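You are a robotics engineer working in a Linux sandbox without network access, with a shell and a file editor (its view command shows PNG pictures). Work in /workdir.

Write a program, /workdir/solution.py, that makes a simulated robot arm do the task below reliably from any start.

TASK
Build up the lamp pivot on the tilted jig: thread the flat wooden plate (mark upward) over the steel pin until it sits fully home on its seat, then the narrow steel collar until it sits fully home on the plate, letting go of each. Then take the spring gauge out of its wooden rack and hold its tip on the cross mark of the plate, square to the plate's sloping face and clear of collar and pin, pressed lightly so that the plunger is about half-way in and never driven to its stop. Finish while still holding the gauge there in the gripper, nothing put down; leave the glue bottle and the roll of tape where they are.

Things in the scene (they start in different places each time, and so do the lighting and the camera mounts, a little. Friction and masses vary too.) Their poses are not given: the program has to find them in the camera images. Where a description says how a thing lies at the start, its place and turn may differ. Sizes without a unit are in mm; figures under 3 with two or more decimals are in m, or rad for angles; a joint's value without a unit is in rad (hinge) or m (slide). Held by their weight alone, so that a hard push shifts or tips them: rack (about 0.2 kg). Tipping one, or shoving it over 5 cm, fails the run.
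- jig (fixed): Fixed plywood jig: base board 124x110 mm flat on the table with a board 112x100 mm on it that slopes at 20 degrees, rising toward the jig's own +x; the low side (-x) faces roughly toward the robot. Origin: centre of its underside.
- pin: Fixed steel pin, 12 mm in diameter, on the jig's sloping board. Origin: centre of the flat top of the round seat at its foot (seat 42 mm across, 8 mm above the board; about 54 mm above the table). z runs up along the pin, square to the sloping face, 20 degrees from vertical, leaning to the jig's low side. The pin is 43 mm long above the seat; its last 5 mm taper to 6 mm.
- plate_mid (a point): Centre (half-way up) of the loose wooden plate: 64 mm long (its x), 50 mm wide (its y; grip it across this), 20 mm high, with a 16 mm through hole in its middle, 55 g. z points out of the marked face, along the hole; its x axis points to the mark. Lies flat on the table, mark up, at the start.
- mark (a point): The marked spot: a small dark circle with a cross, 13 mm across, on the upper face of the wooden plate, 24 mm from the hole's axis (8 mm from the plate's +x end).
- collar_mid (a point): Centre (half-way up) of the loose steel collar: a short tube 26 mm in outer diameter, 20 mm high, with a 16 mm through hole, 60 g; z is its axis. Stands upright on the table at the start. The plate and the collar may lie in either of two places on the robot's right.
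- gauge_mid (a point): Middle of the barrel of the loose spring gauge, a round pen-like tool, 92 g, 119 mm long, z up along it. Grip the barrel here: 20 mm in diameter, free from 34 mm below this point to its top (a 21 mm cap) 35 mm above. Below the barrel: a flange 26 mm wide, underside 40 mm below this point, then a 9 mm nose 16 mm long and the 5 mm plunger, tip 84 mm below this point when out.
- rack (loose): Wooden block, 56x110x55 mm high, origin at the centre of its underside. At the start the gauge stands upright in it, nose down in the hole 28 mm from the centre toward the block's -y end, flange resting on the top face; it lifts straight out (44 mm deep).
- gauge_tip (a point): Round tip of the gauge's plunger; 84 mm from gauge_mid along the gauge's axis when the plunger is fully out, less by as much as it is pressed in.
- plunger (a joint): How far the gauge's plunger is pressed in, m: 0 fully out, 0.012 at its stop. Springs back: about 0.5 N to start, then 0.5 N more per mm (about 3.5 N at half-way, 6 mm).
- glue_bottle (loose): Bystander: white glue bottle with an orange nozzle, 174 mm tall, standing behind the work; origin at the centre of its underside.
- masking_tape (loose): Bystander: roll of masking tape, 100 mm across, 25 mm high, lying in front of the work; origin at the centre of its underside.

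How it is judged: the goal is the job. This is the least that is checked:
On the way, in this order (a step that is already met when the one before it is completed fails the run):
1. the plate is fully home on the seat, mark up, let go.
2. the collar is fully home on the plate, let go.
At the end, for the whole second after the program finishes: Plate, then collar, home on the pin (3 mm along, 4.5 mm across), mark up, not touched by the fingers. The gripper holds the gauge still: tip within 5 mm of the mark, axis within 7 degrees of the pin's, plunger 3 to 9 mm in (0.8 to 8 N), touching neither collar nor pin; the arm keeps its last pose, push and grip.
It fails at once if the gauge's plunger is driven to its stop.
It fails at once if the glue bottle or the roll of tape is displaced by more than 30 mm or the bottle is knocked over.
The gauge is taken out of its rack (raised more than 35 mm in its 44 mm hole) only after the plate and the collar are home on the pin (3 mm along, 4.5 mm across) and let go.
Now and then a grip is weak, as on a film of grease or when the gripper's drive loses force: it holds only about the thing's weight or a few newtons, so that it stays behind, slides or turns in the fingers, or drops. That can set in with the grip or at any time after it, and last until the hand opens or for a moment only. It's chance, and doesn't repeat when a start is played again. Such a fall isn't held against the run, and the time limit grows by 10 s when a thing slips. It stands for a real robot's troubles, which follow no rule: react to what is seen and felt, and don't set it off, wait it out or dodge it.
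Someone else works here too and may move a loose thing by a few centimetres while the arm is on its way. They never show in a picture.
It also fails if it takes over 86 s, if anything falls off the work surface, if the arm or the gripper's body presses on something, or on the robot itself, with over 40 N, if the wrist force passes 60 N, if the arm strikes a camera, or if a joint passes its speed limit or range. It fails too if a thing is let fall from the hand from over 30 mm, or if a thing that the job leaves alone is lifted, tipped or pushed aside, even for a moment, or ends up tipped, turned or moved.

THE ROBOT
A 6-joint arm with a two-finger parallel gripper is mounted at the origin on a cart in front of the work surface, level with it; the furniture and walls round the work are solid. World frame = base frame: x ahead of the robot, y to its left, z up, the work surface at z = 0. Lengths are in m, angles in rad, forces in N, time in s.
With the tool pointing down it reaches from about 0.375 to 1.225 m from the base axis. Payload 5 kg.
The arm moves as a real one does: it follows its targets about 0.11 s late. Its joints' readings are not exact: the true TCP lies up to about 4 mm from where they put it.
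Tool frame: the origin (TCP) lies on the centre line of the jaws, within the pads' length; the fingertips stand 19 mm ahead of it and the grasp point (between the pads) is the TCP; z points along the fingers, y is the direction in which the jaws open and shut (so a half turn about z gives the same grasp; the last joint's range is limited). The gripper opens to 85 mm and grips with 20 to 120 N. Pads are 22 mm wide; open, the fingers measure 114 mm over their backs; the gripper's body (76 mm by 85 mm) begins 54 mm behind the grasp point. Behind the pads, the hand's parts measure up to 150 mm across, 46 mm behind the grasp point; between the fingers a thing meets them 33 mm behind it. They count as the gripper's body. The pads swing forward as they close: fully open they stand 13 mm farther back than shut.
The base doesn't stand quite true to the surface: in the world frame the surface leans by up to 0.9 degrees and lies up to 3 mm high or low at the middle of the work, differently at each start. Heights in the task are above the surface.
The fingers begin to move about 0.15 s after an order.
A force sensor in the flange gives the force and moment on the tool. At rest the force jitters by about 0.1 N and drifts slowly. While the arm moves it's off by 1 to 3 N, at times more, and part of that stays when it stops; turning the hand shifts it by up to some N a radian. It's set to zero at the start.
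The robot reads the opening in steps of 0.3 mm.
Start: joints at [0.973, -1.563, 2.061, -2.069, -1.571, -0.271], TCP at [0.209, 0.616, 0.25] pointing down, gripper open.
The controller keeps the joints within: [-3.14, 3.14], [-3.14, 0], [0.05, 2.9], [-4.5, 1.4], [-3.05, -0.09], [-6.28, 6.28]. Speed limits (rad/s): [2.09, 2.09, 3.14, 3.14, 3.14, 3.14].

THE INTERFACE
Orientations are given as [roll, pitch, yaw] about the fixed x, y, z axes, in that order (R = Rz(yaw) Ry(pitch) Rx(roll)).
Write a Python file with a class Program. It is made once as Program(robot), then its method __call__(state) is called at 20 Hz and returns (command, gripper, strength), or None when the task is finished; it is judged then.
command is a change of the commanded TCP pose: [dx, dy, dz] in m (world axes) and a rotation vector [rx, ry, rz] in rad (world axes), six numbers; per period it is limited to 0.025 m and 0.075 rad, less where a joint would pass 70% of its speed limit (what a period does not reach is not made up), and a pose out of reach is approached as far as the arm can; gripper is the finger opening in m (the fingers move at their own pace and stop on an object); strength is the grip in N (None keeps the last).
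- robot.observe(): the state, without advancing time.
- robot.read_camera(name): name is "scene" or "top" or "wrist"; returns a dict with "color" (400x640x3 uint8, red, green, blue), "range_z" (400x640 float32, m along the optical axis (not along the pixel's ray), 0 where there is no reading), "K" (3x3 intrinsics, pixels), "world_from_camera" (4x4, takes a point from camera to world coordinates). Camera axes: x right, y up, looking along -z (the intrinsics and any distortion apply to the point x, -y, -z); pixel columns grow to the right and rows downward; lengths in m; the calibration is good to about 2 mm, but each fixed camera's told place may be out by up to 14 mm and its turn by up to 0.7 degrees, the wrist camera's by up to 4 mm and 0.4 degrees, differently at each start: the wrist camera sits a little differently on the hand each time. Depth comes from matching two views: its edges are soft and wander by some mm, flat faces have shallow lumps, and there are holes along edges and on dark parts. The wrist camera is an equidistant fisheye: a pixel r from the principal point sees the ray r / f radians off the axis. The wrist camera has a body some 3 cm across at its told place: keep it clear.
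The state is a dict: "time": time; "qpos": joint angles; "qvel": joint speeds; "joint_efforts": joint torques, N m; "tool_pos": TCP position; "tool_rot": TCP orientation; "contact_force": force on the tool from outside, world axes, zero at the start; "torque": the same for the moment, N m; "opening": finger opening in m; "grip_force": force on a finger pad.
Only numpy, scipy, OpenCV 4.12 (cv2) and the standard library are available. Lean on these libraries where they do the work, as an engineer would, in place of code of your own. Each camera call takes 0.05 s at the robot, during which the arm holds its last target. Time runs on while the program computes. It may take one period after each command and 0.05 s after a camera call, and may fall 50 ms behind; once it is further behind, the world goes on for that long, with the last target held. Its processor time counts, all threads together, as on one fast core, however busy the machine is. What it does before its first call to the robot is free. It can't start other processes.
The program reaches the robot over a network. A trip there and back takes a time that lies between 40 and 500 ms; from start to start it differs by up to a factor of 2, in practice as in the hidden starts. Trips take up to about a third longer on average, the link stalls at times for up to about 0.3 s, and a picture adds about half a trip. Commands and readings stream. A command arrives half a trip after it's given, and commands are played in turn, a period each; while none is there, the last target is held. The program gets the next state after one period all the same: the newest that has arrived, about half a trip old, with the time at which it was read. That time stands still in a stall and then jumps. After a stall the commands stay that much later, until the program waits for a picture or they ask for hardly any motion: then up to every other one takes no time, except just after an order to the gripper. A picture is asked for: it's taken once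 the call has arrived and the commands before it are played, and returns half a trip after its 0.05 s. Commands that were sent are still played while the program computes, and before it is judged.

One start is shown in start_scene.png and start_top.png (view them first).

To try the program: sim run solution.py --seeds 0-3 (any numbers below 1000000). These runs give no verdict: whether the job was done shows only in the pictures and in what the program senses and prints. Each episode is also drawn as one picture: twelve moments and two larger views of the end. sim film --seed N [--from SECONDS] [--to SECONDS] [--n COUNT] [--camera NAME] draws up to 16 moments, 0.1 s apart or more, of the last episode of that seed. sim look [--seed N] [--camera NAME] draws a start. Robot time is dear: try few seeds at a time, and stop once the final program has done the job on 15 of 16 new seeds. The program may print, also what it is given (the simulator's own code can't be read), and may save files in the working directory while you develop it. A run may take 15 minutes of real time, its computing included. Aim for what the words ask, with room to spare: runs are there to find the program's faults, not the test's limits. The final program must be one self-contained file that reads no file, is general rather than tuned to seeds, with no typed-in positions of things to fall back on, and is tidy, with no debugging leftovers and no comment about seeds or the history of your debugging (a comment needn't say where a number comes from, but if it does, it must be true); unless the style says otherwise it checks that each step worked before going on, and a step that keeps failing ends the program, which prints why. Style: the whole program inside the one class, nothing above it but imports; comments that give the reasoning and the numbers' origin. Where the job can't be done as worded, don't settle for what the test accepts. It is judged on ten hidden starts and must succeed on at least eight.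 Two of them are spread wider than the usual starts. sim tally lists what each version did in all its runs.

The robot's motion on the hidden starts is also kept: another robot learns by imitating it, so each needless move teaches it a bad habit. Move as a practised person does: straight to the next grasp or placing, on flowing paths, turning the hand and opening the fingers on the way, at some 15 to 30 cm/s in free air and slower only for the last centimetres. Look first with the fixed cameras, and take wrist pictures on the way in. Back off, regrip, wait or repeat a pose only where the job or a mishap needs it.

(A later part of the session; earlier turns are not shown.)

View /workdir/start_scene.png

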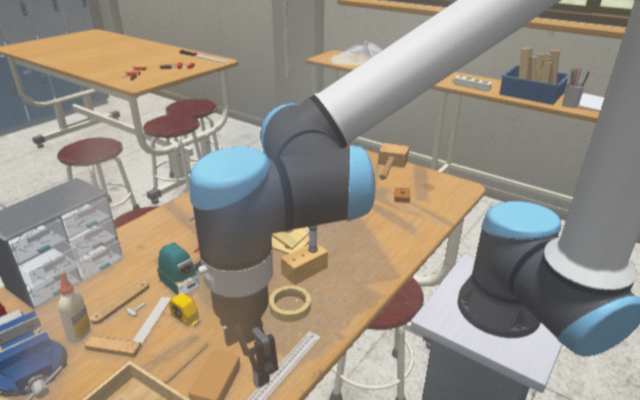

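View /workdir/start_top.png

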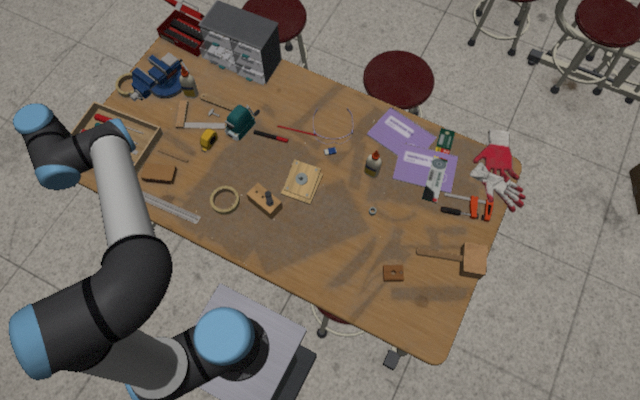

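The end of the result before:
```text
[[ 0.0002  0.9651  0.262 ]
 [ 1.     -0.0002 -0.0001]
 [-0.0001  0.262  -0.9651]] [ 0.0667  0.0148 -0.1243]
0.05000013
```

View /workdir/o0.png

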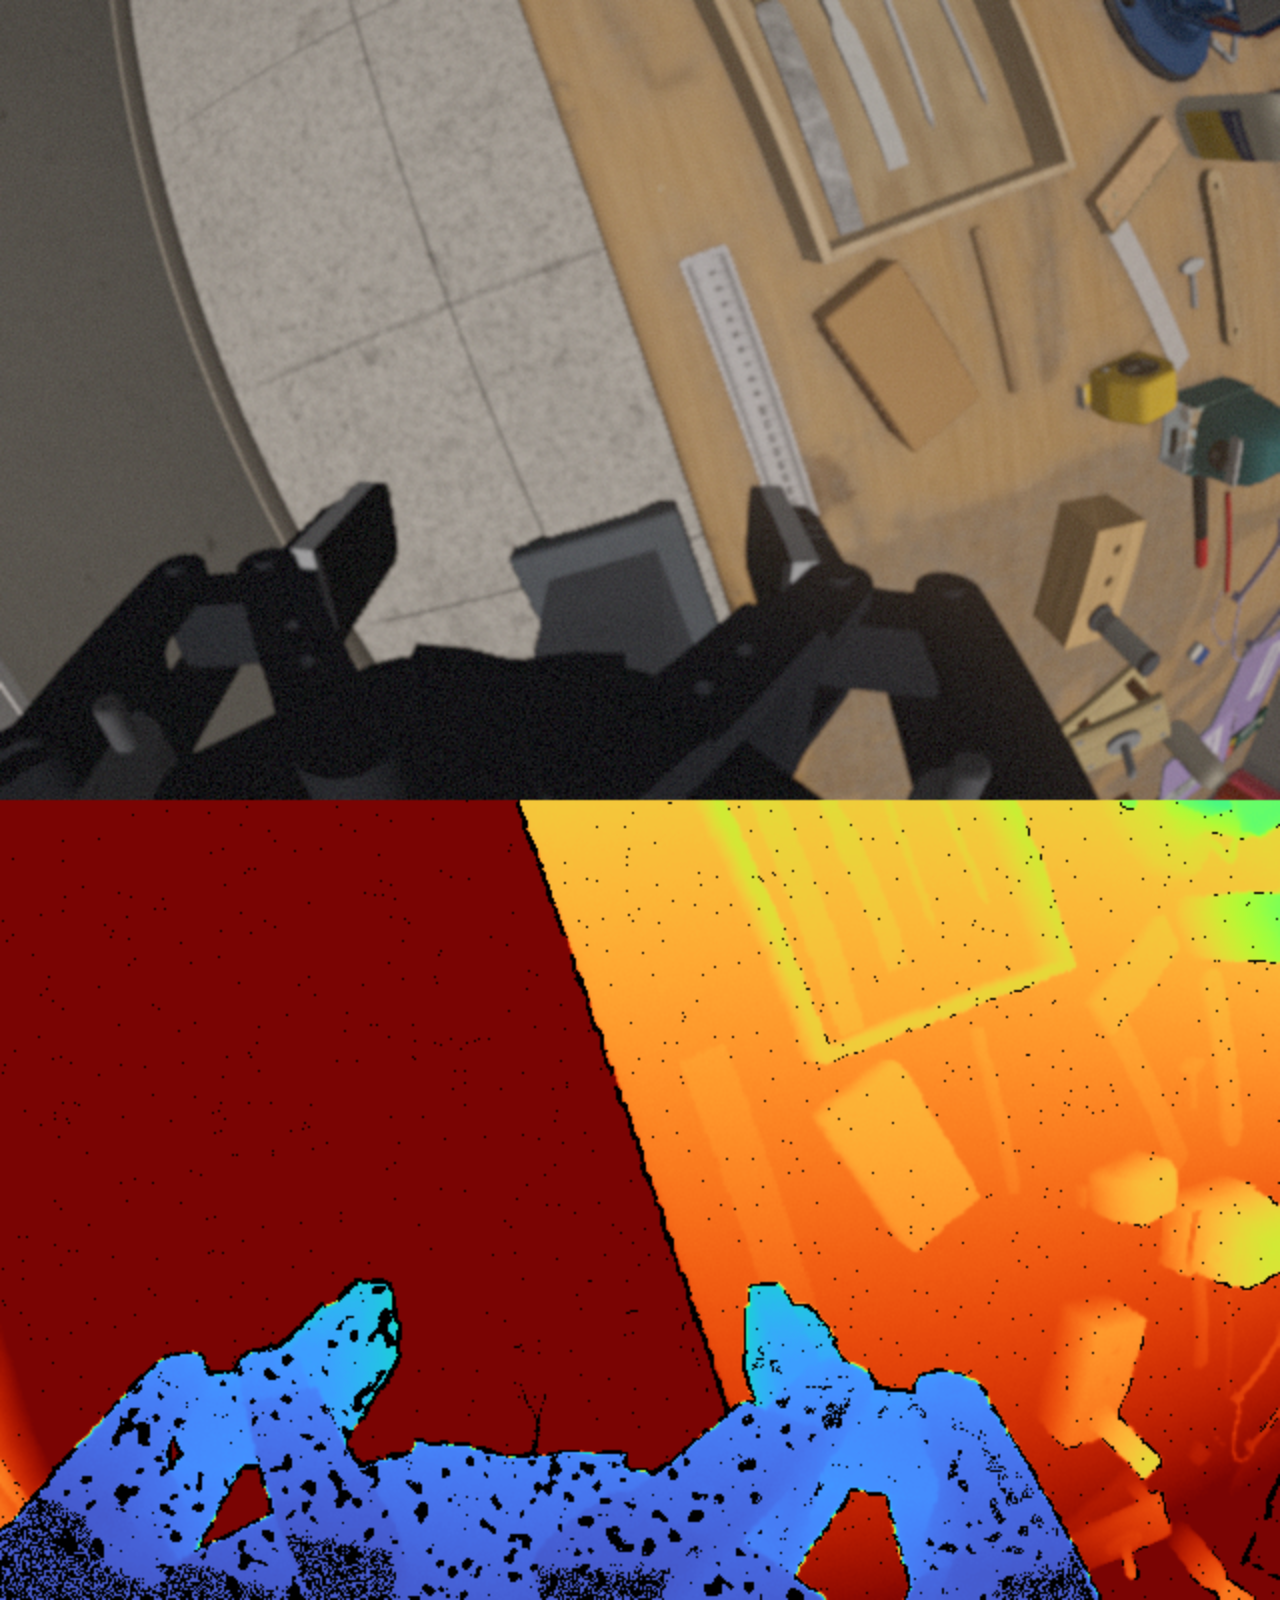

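```bash
cd /workdir; cat > base.py <<'E'
import cv2
import numpy as np
from scipy import ndimage
from scipy.optimize import least_squares
from scipy.spatial.transform import Rotation, Slerp
from types import SimpleNamespace
class Base:
    DT=.05
    def __init__(self, robot):
        self.robot=robot; self.rays={}
        self.opening=.085; self.strength=30.
        self.script=self.run()
    def __call__(self,state):
        self.state=state
        return next(self.script,None)
    def picture(self,name):
        return self.unpack(name,self.robot.read_camera(name))
    def unpack(self,name,raw):
        K,T,z=raw['K'],raw['world_from_camera'],raw['range_z']
        if name not in self.rays:
            v,u=np.indices(z.shape)
            x,y=(u-K[0,2])/K[0,0],(v-K[1,2])/K[1,1]
            if name=='wrist':
                a=np.maximum(np.hypot(x,y),1e-9); x,y=x*np.tan(a)/a,y*np.tan(a)/a
            self.rays[name]=np.dstack([x,-y,-np.ones_like(x)]).astype('f')
        rays=self.rays[name]@T[:3,:3].T.astype('f')
        return SimpleNamespace(name=name,K=K,R=T[:3,:3],eye=T[:3,3],rays=rays,rgb=raw['color'].astype('f'),valid=z>0,z=z,xyz=rays*z[...,None]+T[:3,3].astype('f'))
    def project(self,pic,p):
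        q=(p-pic.eye)@pic.R
        x,y,z=q[...,0],-q[...,1],-q[...,2]
        r=np.maximum(np.hypot(x,y),1e-9)
        s=np.arctan2(r,z)/r if pic.name=='wrist' else 1/z
        return np.stack([pic.K[0,2]+pic.K[0,0]*x*s,pic.K[1,2]+pic.K[1,1]*y*s],-1)
    def plane(self,pts,tols):
        keep=pts
        for t in tols:
            c=keep.mean(0); n=np.linalg.eigh(np.cov(keep.T))[1][:,0]; n*=np.sign(n[2])
            keep=pts[abs((pts-c)@n)<t]
        return keep.mean(0).astype(float),n,len(keep)/len(pts)
    def survey(self,pic):
        P=pic.xyz; r=np.hypot(P[...,0],P[...,1])
        reach=pic.valid&(r>.375)&(r<.95)&(P[...,0]>.25)
        c,n,_=self.plane(P[reach&(abs(P[...,2])<.04)][::5],(.015,.008,.006,.006))
        h=np.where(pic.valid,(P-c)@n,0).astype('f'); hs=cv2.medianBlur(h,3)
        lab,N=ndimage.label(reach&(hs>.028))
        out={};jigs=[];racks=[]
        for i in range(1,N+1):
            m=lab==i
            if m.sum()<150: continue
            q=np.c_[P[m][:,:2],hs[m]]
            core=ndimage.binary_erosion(m,iterations=2)&(hs<.08)
            if core.sum()<60: continue
            cc,nn,share=self.plane(np.c_[P[core][:,:2],hs[core]],(.01,.006,.005))
            on=q[abs((q-cc)@nn)<.007]
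            (cx,cy),sz,ang=cv2.minAreaRect(on[:,:2].astype('f'));sz=sorted(sz)
            slope=np.degrees(np.arccos(nn[2]))
            jigs.append((abs(slope-20)/5+abs(sz[0]-.1)/.015+abs(sz[1]-.105)/.015+abs(cc[2]-.048)/.008+(1-share)*5,np.array([cx,cy,.054]),nn))
            tall=q[q[:,2]>.09]
            if len(tall)>5: racks.append((slope/5+abs(sz[0]-.056)/.015+abs(sz[1]-.11)/.015+abs(cc[2]-.055)/.008+abs(q[:,2].max()-.13)/.02,np.r_[np.median(tall[:,:2],0),.095]))
        jigs.sort(key=lambda a:a[0]);racks.sort(key=lambda a:a[0])
        print('jig',[round(j[0],1) for j in jigs[:2]],jigs[0][1:],'rack',[round(j[0],1) for j in racks[:2]],racks[0][1])
        out['pin'],out['axis'],out['gauge']=jigs[0][1],jigs[0][2],racks[0][1]
        g=.002
        X,Y=np.meshgrid(np.arange(.25,.95,g),np.arange(-.7,.5,g),indexing='ij')
        Z=c[2]+.02-((X-c[0])*n[0]+(Y-c[1])*n[1])/n[2]
        uv=self.project(pic,np.dstack([X,Y,Z])).astype('f')
        rgb=cv2.remap(pic.rgb,uv,None,cv2.INTER_LINEAR);H=np.clip(cv2.remap(hs,uv,None,cv2.INTER_LINEAR),-.02,.04)
        warm=(rgb[...,0]-rgb[...,2])/(rgb[...,0]+rgb[...,2]+1)
        a,b=np.mgrid[-25:26,-25:26]*g; rr=np.hypot(a,b)
        mean=lambda im,m:cv2.filter2D(im,-1,(m/m.sum()).astype('f'))
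        cost=[]
        angs=np.radians(np.arange(0,180,10))
        ci=abs(H-.02)/.02+(warm<.15); co=np.minimum(abs(H)/.02,1)
        for t in angs:
            d=np.maximum(abs(a*np.cos(t)+b*np.sin(t))-.032,abs(b*np.cos(t)-a*np.sin(t))-.025)
            cost.append(mean(ci,(d<0)&(rr>.01))+mean(co,(d>.002)&(d<.014)))
        cost=np.array(cost)
        def best(C):
            i=np.unravel_index(C.argmin(),C.shape);return i,C[i],C[np.hypot(X-X[i],Y-Y[i])>.04].min()
        i,c1,c2=best(cost.min(0)); out['plate']=np.array([X[i],Y[i],.01]);out['yaw']=angs[cost[:,i[0],i[1]].argmin()]
        print(' plate',out['plate'],out['yaw'],c1,c2)
        ring=(rr>.007)&(rr<.013);sur=(rr>.02)&(rr<.032)
        sat=1-rgb.min(2)/(rgb.max(2)+1)
        C=mean(sat,ring)/.4+mean(np.clip(1-warm/.15,0,1),sur)+abs(mean(H,rr<.012)-.012)/.03+mean(co,sur)
        i,c1,c2=best(C); out['collar']=np.array([X[i],Y[i],.01])
        print(' collar',out['collar'],c1,c2)
        return out
    def step(self,p,R):
        d=np.r_[p-self.p,Rotation.from_matrix(R@self.R.T).as_rotvec()]
        self.p,self.R=p,R
        return d,self.opening,self.strength
    def go(self,p,R,v=.25):
        p0,R0=self.p,self.R;w=Rotation.from_matrix(R@R0.T).as_rotvec()
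        n=int(max(np.linalg.norm(p-p0)/v*1.3,np.linalg.norm(w)/1.2*1.5,.5)/.05)
        for k in range(1,n+1):
            s=k/n;s=s*s*(3-2*s)
            yield self.step(p0+s*(p-p0),Rotation.from_rotvec(w*s).as_matrix()@R0)
    def wait(self,t):
        for k in range(round(t/.05)): yield self.step(self.p,self.R)
    def frame(self,z,x):
        z=np.array(z,float);z/=np.linalg.norm(z);y=np.cross(z,x);y/=np.linalg.norm(y);return np.c_[np.cross(y,z),y,z]
    def run(self): yield
E
cat > t0.py <<'E'
from base import *
import glob,pickle,time
np.set_printoptions(precision=3,suppress=True)
b=Base(None)
for f in sorted(glob.glob('d/start_*')):
    t=time.process_time();b.survey(b.unpack('top',pickle.load(open(f,'rb'))['top']));print(time.process_time()-t)
ims=[pickle.load(open(f,'rb'))['wrist']['color'][225:335,130:440,::-1] for f in sorted(glob.glob('d/start_*'))]
cv2.imwrite('o0.png',cv2.resize(np.hstack([np.vstack(ims[:4]),np.vstack(ims[4:])]),None,fx=3,fy=3,interpolation=cv2.INTER_CUBIC))
E
python3 t0.py
```

View /workdir/o0.png

```text
jig [np.float64(1.8), np.float64(8.8)] (array([0.582, 0.073, 0.054]), array([-0.286, -0.08 ,  0.955])) rack [np.float64(1.4), np.float64(23.2)] [0.502 0.308 0.095]
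 plate [ 0.632 -0.202  0.01 ] 2.9670597283903604 0.36060244 0.76192975
 collar [ 0.436 -0.176  0.01 ] 0.3373934 0.68027705
0.4356202269999999
jig [np.float64(1.5), np.float64(7.6)] (array([ 0.549, -0.063,  0.054]), array([-0.34 , -0.002,  0.94 ])) rack [np.float64(2.2), np.float64(21.1)] [0.493 0.318 0.095]
 plate [ 0.602 -0.264  0.01 ] 0.3490658503988659 0.41463774 0.53441507
 collar [ 0.424 -0.354  0.01 ] 0.4355194 0.6016283
0.40591165699999987
jig [np.float64(1.2), np.float64(7.3)] (array([ 0.571, -0.006,  0.054]), array([-0.323,  0.107,  0.94 ])) rack [np.float64(2.1), np.float64(22.5)] [0.54  0.203 0.095]
 plate [ 0.618 -0.154  0.01 ] 1.2217304763960306 0.36810693 0.66985476
 collar [ 0.568 -0.288  0.01 ] 0.43621486 0.57683915
0.40506439699999985
jig [np.float64(1.7), np.float64(6.1)] (array([ 0.572, -0.081,  0.054]), array([-0.287,  0.125,  0.95 ])) rack [np.float64(3.3), np.float64(21.0)] [0.587 0.265 0.095]
 plate [ 0.646 -0.288  0.01 ] 0.5235987755982988 0.38180625 0.6117987
 collar [ 0.582 -0.208  0.01 ] 0.40727133 0.61809134
0.401262746
jig [np.float64(1.3), np.float64(7.9)] (array([0.564, 0.013, 0.054]), array([-0.342,  0.058,  0.938])) rack [np.float64(1.2), np.float64(24.2)] [0.576 0.258 0.095]
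 plate [ 0.642 -0.282  0.01 ] 1.2217304763960306 0.36852017 0.69465685
 collar [ 0.412 -0.196  0.01 ] 0.3289242 0.64052606
0.41515828999999993
jig [np.float64(2.1), np.float64(7.5)] (array([0.603, 0.011, 0.054]), array([-0.285,  0.059,  0.957])) rack [np.float64(2.8), np.float64(22.7)] [0.492 0.349 0.095]
 plate [ 0.628 -0.198  0.01 ] 2.9670597283903604 0.31249708 0.7374886
 collar [ 0.42  -0.292  0.01 ] 0.47735536 0.6194429
0.40589371399999985
jig [np.float64(1.0), np.float64(8.7)] (array([ 0.678, -0.046,  0.054]), array([-0.344,  0.013,  0.939])) rack [np.float64(1.6), np.float64(21.1)] [0.517 0.321 0.095]
 plate [ 0.484 -0.134  0.01 ] 0.8726646259971648 0.3554367 0.7190754
 collar [ 0.502 -0.268  0.01 ] 0.39954433 0.6322484
0.41058052700000003
jig [np.float64(2.0), np.float64(7.3)] (array([ 0.624, -0.024,  0.054]), array([-0.313,  0.068,  0.947])) rack [np.float64(1.9), np.float64(23.4)] [0.539 0.137 0.095]
 plate [ 0.5   -0.266  0.01 ] 0.3490658503988659 0.32458687 0.5431173
 collar [ 0.492 -0.162  0.01 ] 0.44536403 0.59712064
0.413621998
```

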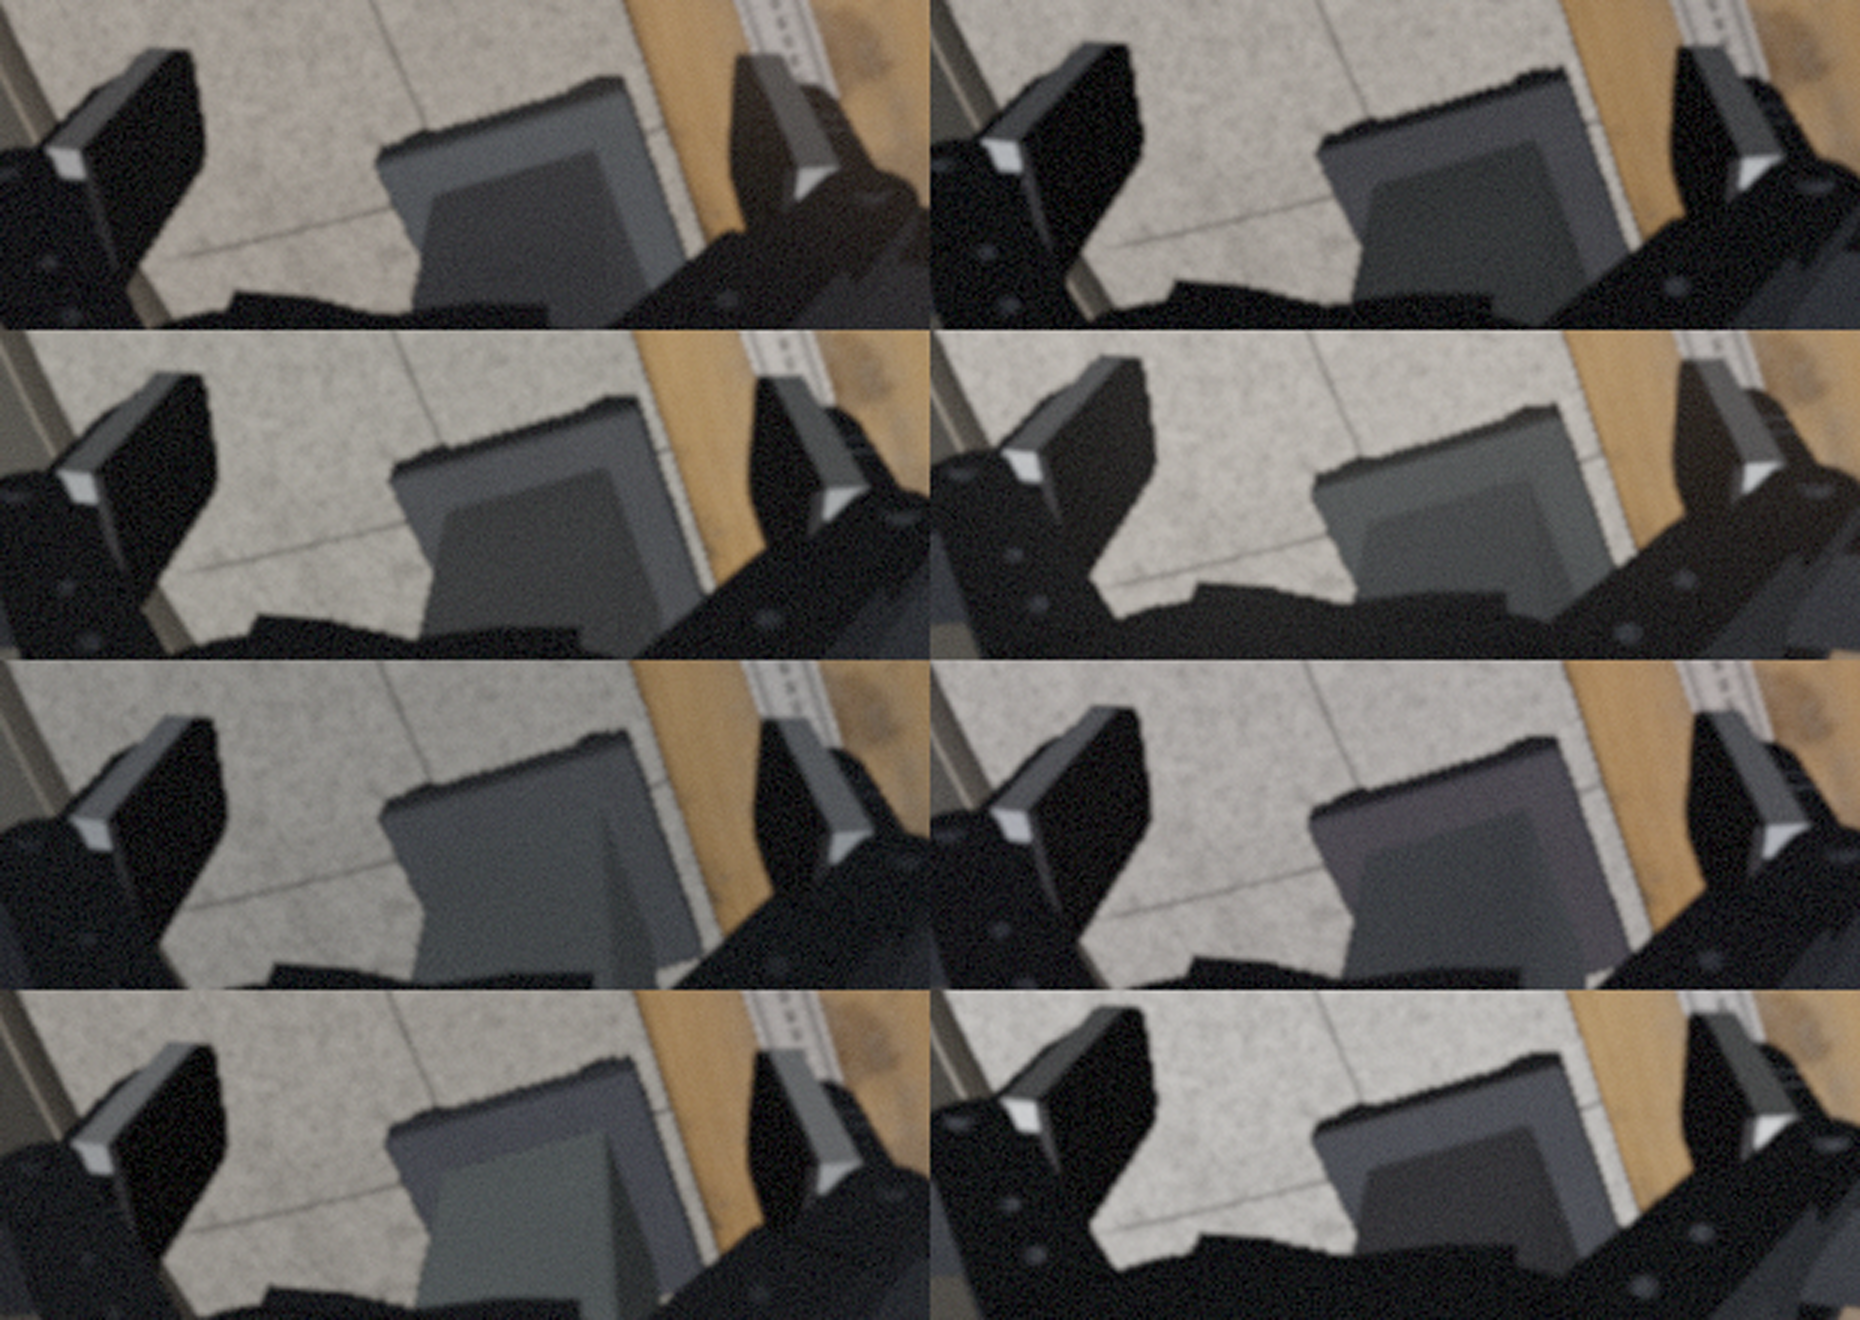

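```bash
cd /workdir; cat base.py > probe1.py; cat >> probe1.py <<'E'
import pickle,time
class Program(Base):
    def shot(s,tag,cam='wrist'):
        r=s.robot.read_camera(cam);s.log.append((tag,r,s.robot.observe(),s.p.copy(),s.R.copy()));return s.unpack(cam,r)
    def run(s):
        s.log=[];s.p=s.state['tool_pos'];s.R=Rotation.from_euler('xyz',s.state['tool_rot']).as_matrix()
        s.shot('start');o=s.survey(s.shot('top','top'));print(s.robot.observe()['time'])
        up=np.array([0,0,1.]);D=s.frame(-up,[1,0,0])
        yield from s.go(o['gauge']+up*.1,s.frame(-up,[1,.5,0]));s.shot('gauge0');s.shot('gauge')
        Rj=s.frame(-o['axis'],[1,0,0])
        yield from s.go(o['pin']+o['axis']*.11-Rj[:,0]*.03,Rj);s.shot('jig0');s.shot('jig')
        y=(o['yaw']+1.57)%np.pi-1.57;Rp=s.frame(-up,[np.cos(y),np.sin(y),0])
        yield from s.go(o['plate']+up*.15,Rp);s.shot('plate_hi')
        yield from s.go(o['plate']+up*.07,Rp);s.shot('plate0');s.shot('plate')
        yield from s.go(o['collar']+up*.08,D);s.shot('collar0');s.shot('collar');s.shot('scene','scene')
        pickle.dump(s.log,open('d/look_%d.pkl'%(o['pin'][0]*1e4),'wb'))
        for t,r,st,p,R in s.log: print(t,st['time'],R.T@(r['world_from_camera'][:3,3]-p),st['tool_pos']-p,st['contact_force'])
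np.set_printoptions(precision=4,suppress=True)
E
sim run probe1.py --seeds 0-2; cat > v2.py <<'E'
import numpy as np, pickle, glob, cv2
rows=[]
for f in sorted(glob.glob('d/look_*')):
    L={l[0]:l[1] for l in pickle.load(open(f,'rb'))}
    rows.append(np.hstack([L[k]['color'][90:310,170:420,::-1] for k in ('gauge','jig','plate','collar')]))
    rows.append(np.hstack([cv2.applyColorMap((L[k]['range_z'][90:310,170:420]*2000%256).astype('u1'),cv2.COLORMAP_TURBO) for k in ('gauge','jig','plate','collar')]))
cv2.imwrite('o0.png',cv2.resize(np.vstack(rows[:3]+rows[4:5]),None,fx=2,fy=2,interpolation=cv2.INTER_CUBIC))
E
python3 v2.py
```

View /workdir/o0.png

```text
seed 0: ran (12.64 s, 0.45 s of it while the program computed)
  peaks (forces smoothed over 0.04 s; joint_speed as a share of its limit): {'wrist_N': 1.63, 'joint_speed': 0.42}
  printed:
    jig [np.float64(1.8), np.float64(7.8)] (array([ 0.5691, -0.0072,  0.054 ]), array([-0.3087,  0.1104,  0.9447])) rack [np.float64(1.6), np.float64(22.0)] [0.5413 0.2024 0.095 ]
     plate [ 0.618 -0.154  0.01 ] 1.2217304763960306 0.41405976 0.6705027
     collar [ 0.568 -0.288  0.01 ] 0.34492302 0.67602247
    0.9667
    start 0.2 [ 0.0667  0.0148 -0.1243] [0. 0. 0.] [-0.3727 -0.1009 -0.3659]
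    top 0.5417 [-0.9938  0.0575 -1.386 ] [0. 0. 0.] [-0.0346  0.093   0.0523]
    gauge0 4.075 [ 0.0662  0.0116 -0.1246] [-0.0001  0.0002  0.    ] [ 6.3497 -3.8102  0.1688]
    gauge 4.35 [ 0.0667  0.0148 -0.1243] [-0.  0.  0.] [ 6.3574 -3.8476  0.2385]
    jig0 5.7333 [ 0.0702  0.0076 -0.1252] [0.     0.0008 0.    ] [ 8.8699 -8.9176  3.9223]
    jig 5.9917 [ 0.0668  0.0148 -0.1242] [-0.  0. -0.] [ 8.4799 -7.6075  2.6747]
    plate_hi 7.8333 [ 0.0679  0.013  -0.1245] [-0.0002  0.0003  0.    ] [0.0244 0.4018 0.1828]
    plate0 8.6083 [ 0.0667  0.0148 -0.1349] [-0.0004  0.0002  0.0015] [-0.1001 -0.7014 -1.3301]
    plate 8.9167 [ 0.0667  0.0148 -0.1243] [-0.  0. -0.] [-0.1419 -0.0575  0.1839]
    collar0 10.725 [ 0.068   0.0109 -0.1241] [ 0.0002  0.0004 -0.    ] [ 8.5629 -9.0389  0.0282]
    collar 11.0083 [ 0.0668  0.0148 -0.1243] [ 0.  0. -0.] [ 8.5735 -8.3056  0.0236]
    scene 11.275 [-0.7334 -1.2328 -0.7464] [0. 0. 0.] [ 8.2138 -8.2744 -0.0703]
seed 1: ran (11.09 s, 0.45 s of it while the program computed)
  peaks (forces smoothed over 0.04 s; joint_speed as a share of its limit): {'wrist_N': 1.67, 'joint_speed': 0.33}
  printed:
    jig [np.float64(1.3), np.float64(8.7)] (array([0.5807, 0.0747, 0.054 ]), array([-0.3026, -0.1018,  0.9477])) rack [np.float64(0.8), np.float64(22.1)] [0.5023 0.3076 0.095 ]
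     plate [ 0.632 -0.2    0.01 ] 2.9670597283903604 0.38965246 0.67214733
     collar [ 0.436 -0.176  0.01 ] 0.4280815 0.7489272
    0.8667
    start 0.175 [ 0.0667  0.0148 -0.1243] [ 0. -0.  0.] [ 0.0696 -0.1185 -0.2887]
    top 0.4 [-0.9837  0.0644 -1.3828] [-0. -0. -0.] [ 0.3113  0.027  -0.0514]
    gauge0 3.3333 [ 0.0658  0.0108 -0.1247] [-0.0004  0.0004  0.0001] [-5.5703 -1.0928 -0.3298]
    gauge 3.5667 [ 0.0667  0.0148 -0.1243] [ 0. -0.  0.] [-5.6804 -0.836  -0.2172]
    jig0 5.0667 [ 0.0678  0.0075 -0.1242] [-0.0001  0.0012  0.0001] [-10.0652  -0.9463  -1.9691]
    jig 5.275 [ 0.0667  0.0148 -0.1242] [-0. -0. -0.] [-9.1897  0.3649 -1.3494]
    plate_hi 7.0083 [ 0.0631  0.0103 -0.1246] [-0.0003  0.0009 -0.    ] [-9.0343  0.3375  0.0825]
    plate0 7.7917 [ 0.0667  0.0148 -0.1349] [-0.0004  0.0002  0.001 ] [-9.571   0.1847  0.3074]
    plate 8.0167 [ 0.0667  0.0148 -0.1243] [-0.  0. -0.] [-9.1022  0.6148  0.9036]
    collar0 9.2583 [ 0.0743  0.0162 -0.1239] [ 0.0018 -0.0002 -0.0001] [-8.4183  0.4647  0.3397]
    collar 9.5083 [ 0.0669  0.0149 -0.1243] [ 0. -0.  0.] [-7.9066 -0.0092 -0.1483]
    scene 9.7333 [-0.5717 -1.1491 -0.7382] [-0.  0. -0.] [-7.8453  0.1402  0.0829]
seed 2: ran (11.44 s, 0.44 s of it while the program computed)
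  peaks (forces smoothed over 0.04 s; joint_speed as a share of its limit): {'wrist_N': 2.79, 'joint_speed': 0.38}; upsets: ['plate was moved 19 mm at 7.1 s']
  printed:
    jig [np.float64(1.5), np.float64(7.8)] (array([ 0.5748, -0.0839,  0.054 ]), array([-0.2886,  0.1258,  0.9492])) rack [np.float64(1.3), np.float64(19.1)] [0.5861 0.2669 0.095 ]
     plate [ 0.646 -0.29   0.01 ] 0.5235987755982988 0.33175898 0.668411
     collar [ 0.582 -0.208  0.01 ] 0.41074383 0.64868534
    0.85
    start 0.2333 [ 0.0667  0.0148 -0.1243] [0. 0. 0.] [-0.1438  0.0302 -0.2289]
    top 0.425 [-1.0221  0.0443 -1.407 ] [0. 0. 0.] [-0.1656 -0.0067  0.1224]
    gauge0 3.7333 [ 0.0657  0.0116 -0.1246] [-0.0005  0.0004  0.    ] [-1.7721 -1.7319  0.13  ]
    gauge 3.9167 [ 0.0667  0.0148 -0.1243] [-0.  0.  0.] [-2.3069 -1.078   0.108 ]
    jig0 6.0333 [ 0.0685  0.0105 -0.1248] [0.0002 0.0012 0.0001] [-3.3938 -0.7387  0.6082]
    jig 6.2583 [ 0.0668  0.0147 -0.1243] [ 0.  0. -0.] [-2.3197 -1.0732  0.379 ]
    plate_hi 7.7833 [ 0.0657  0.0091 -0.1247] [-0.0006  0.001  -0.    ] [-2.0404 -1.4805 -0.3604]
    plate0 8.4917 [ 0.0667  0.0149 -0.1349] [-0.0004  0.0002  0.0025] [-0.6371 -2.2443 -1.4237]
    plate 8.7 [ 0.0667  0.0147 -0.1243] [-0.  0. -0.] [-1.3617 -1.6917  0.4116]
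    collar0 9.575 [ 0.0729  0.0187 -0.1234] [ 0.0013 -0.0015 -0.0001] [-2.5815 -1.9657 -0.3567]
    collar 9.9 [ 0.0668  0.0148 -0.1243] [0. 0. 0.] [-2.3149 -1.5704  0.217 ]
    scene 10.075 [-0.757  -1.1572 -0.7437] [0. 0. 0.] [-2.4161 -1.937  -0.2083]
seed 0 drawn, picture: /workdir/pics/film_11_0.png
seed 1 drawn, picture: /workdir/pics/film_11_1.png
seed 2 drawn, picture: /workdir/pics/film_11_2.png
3 run
```

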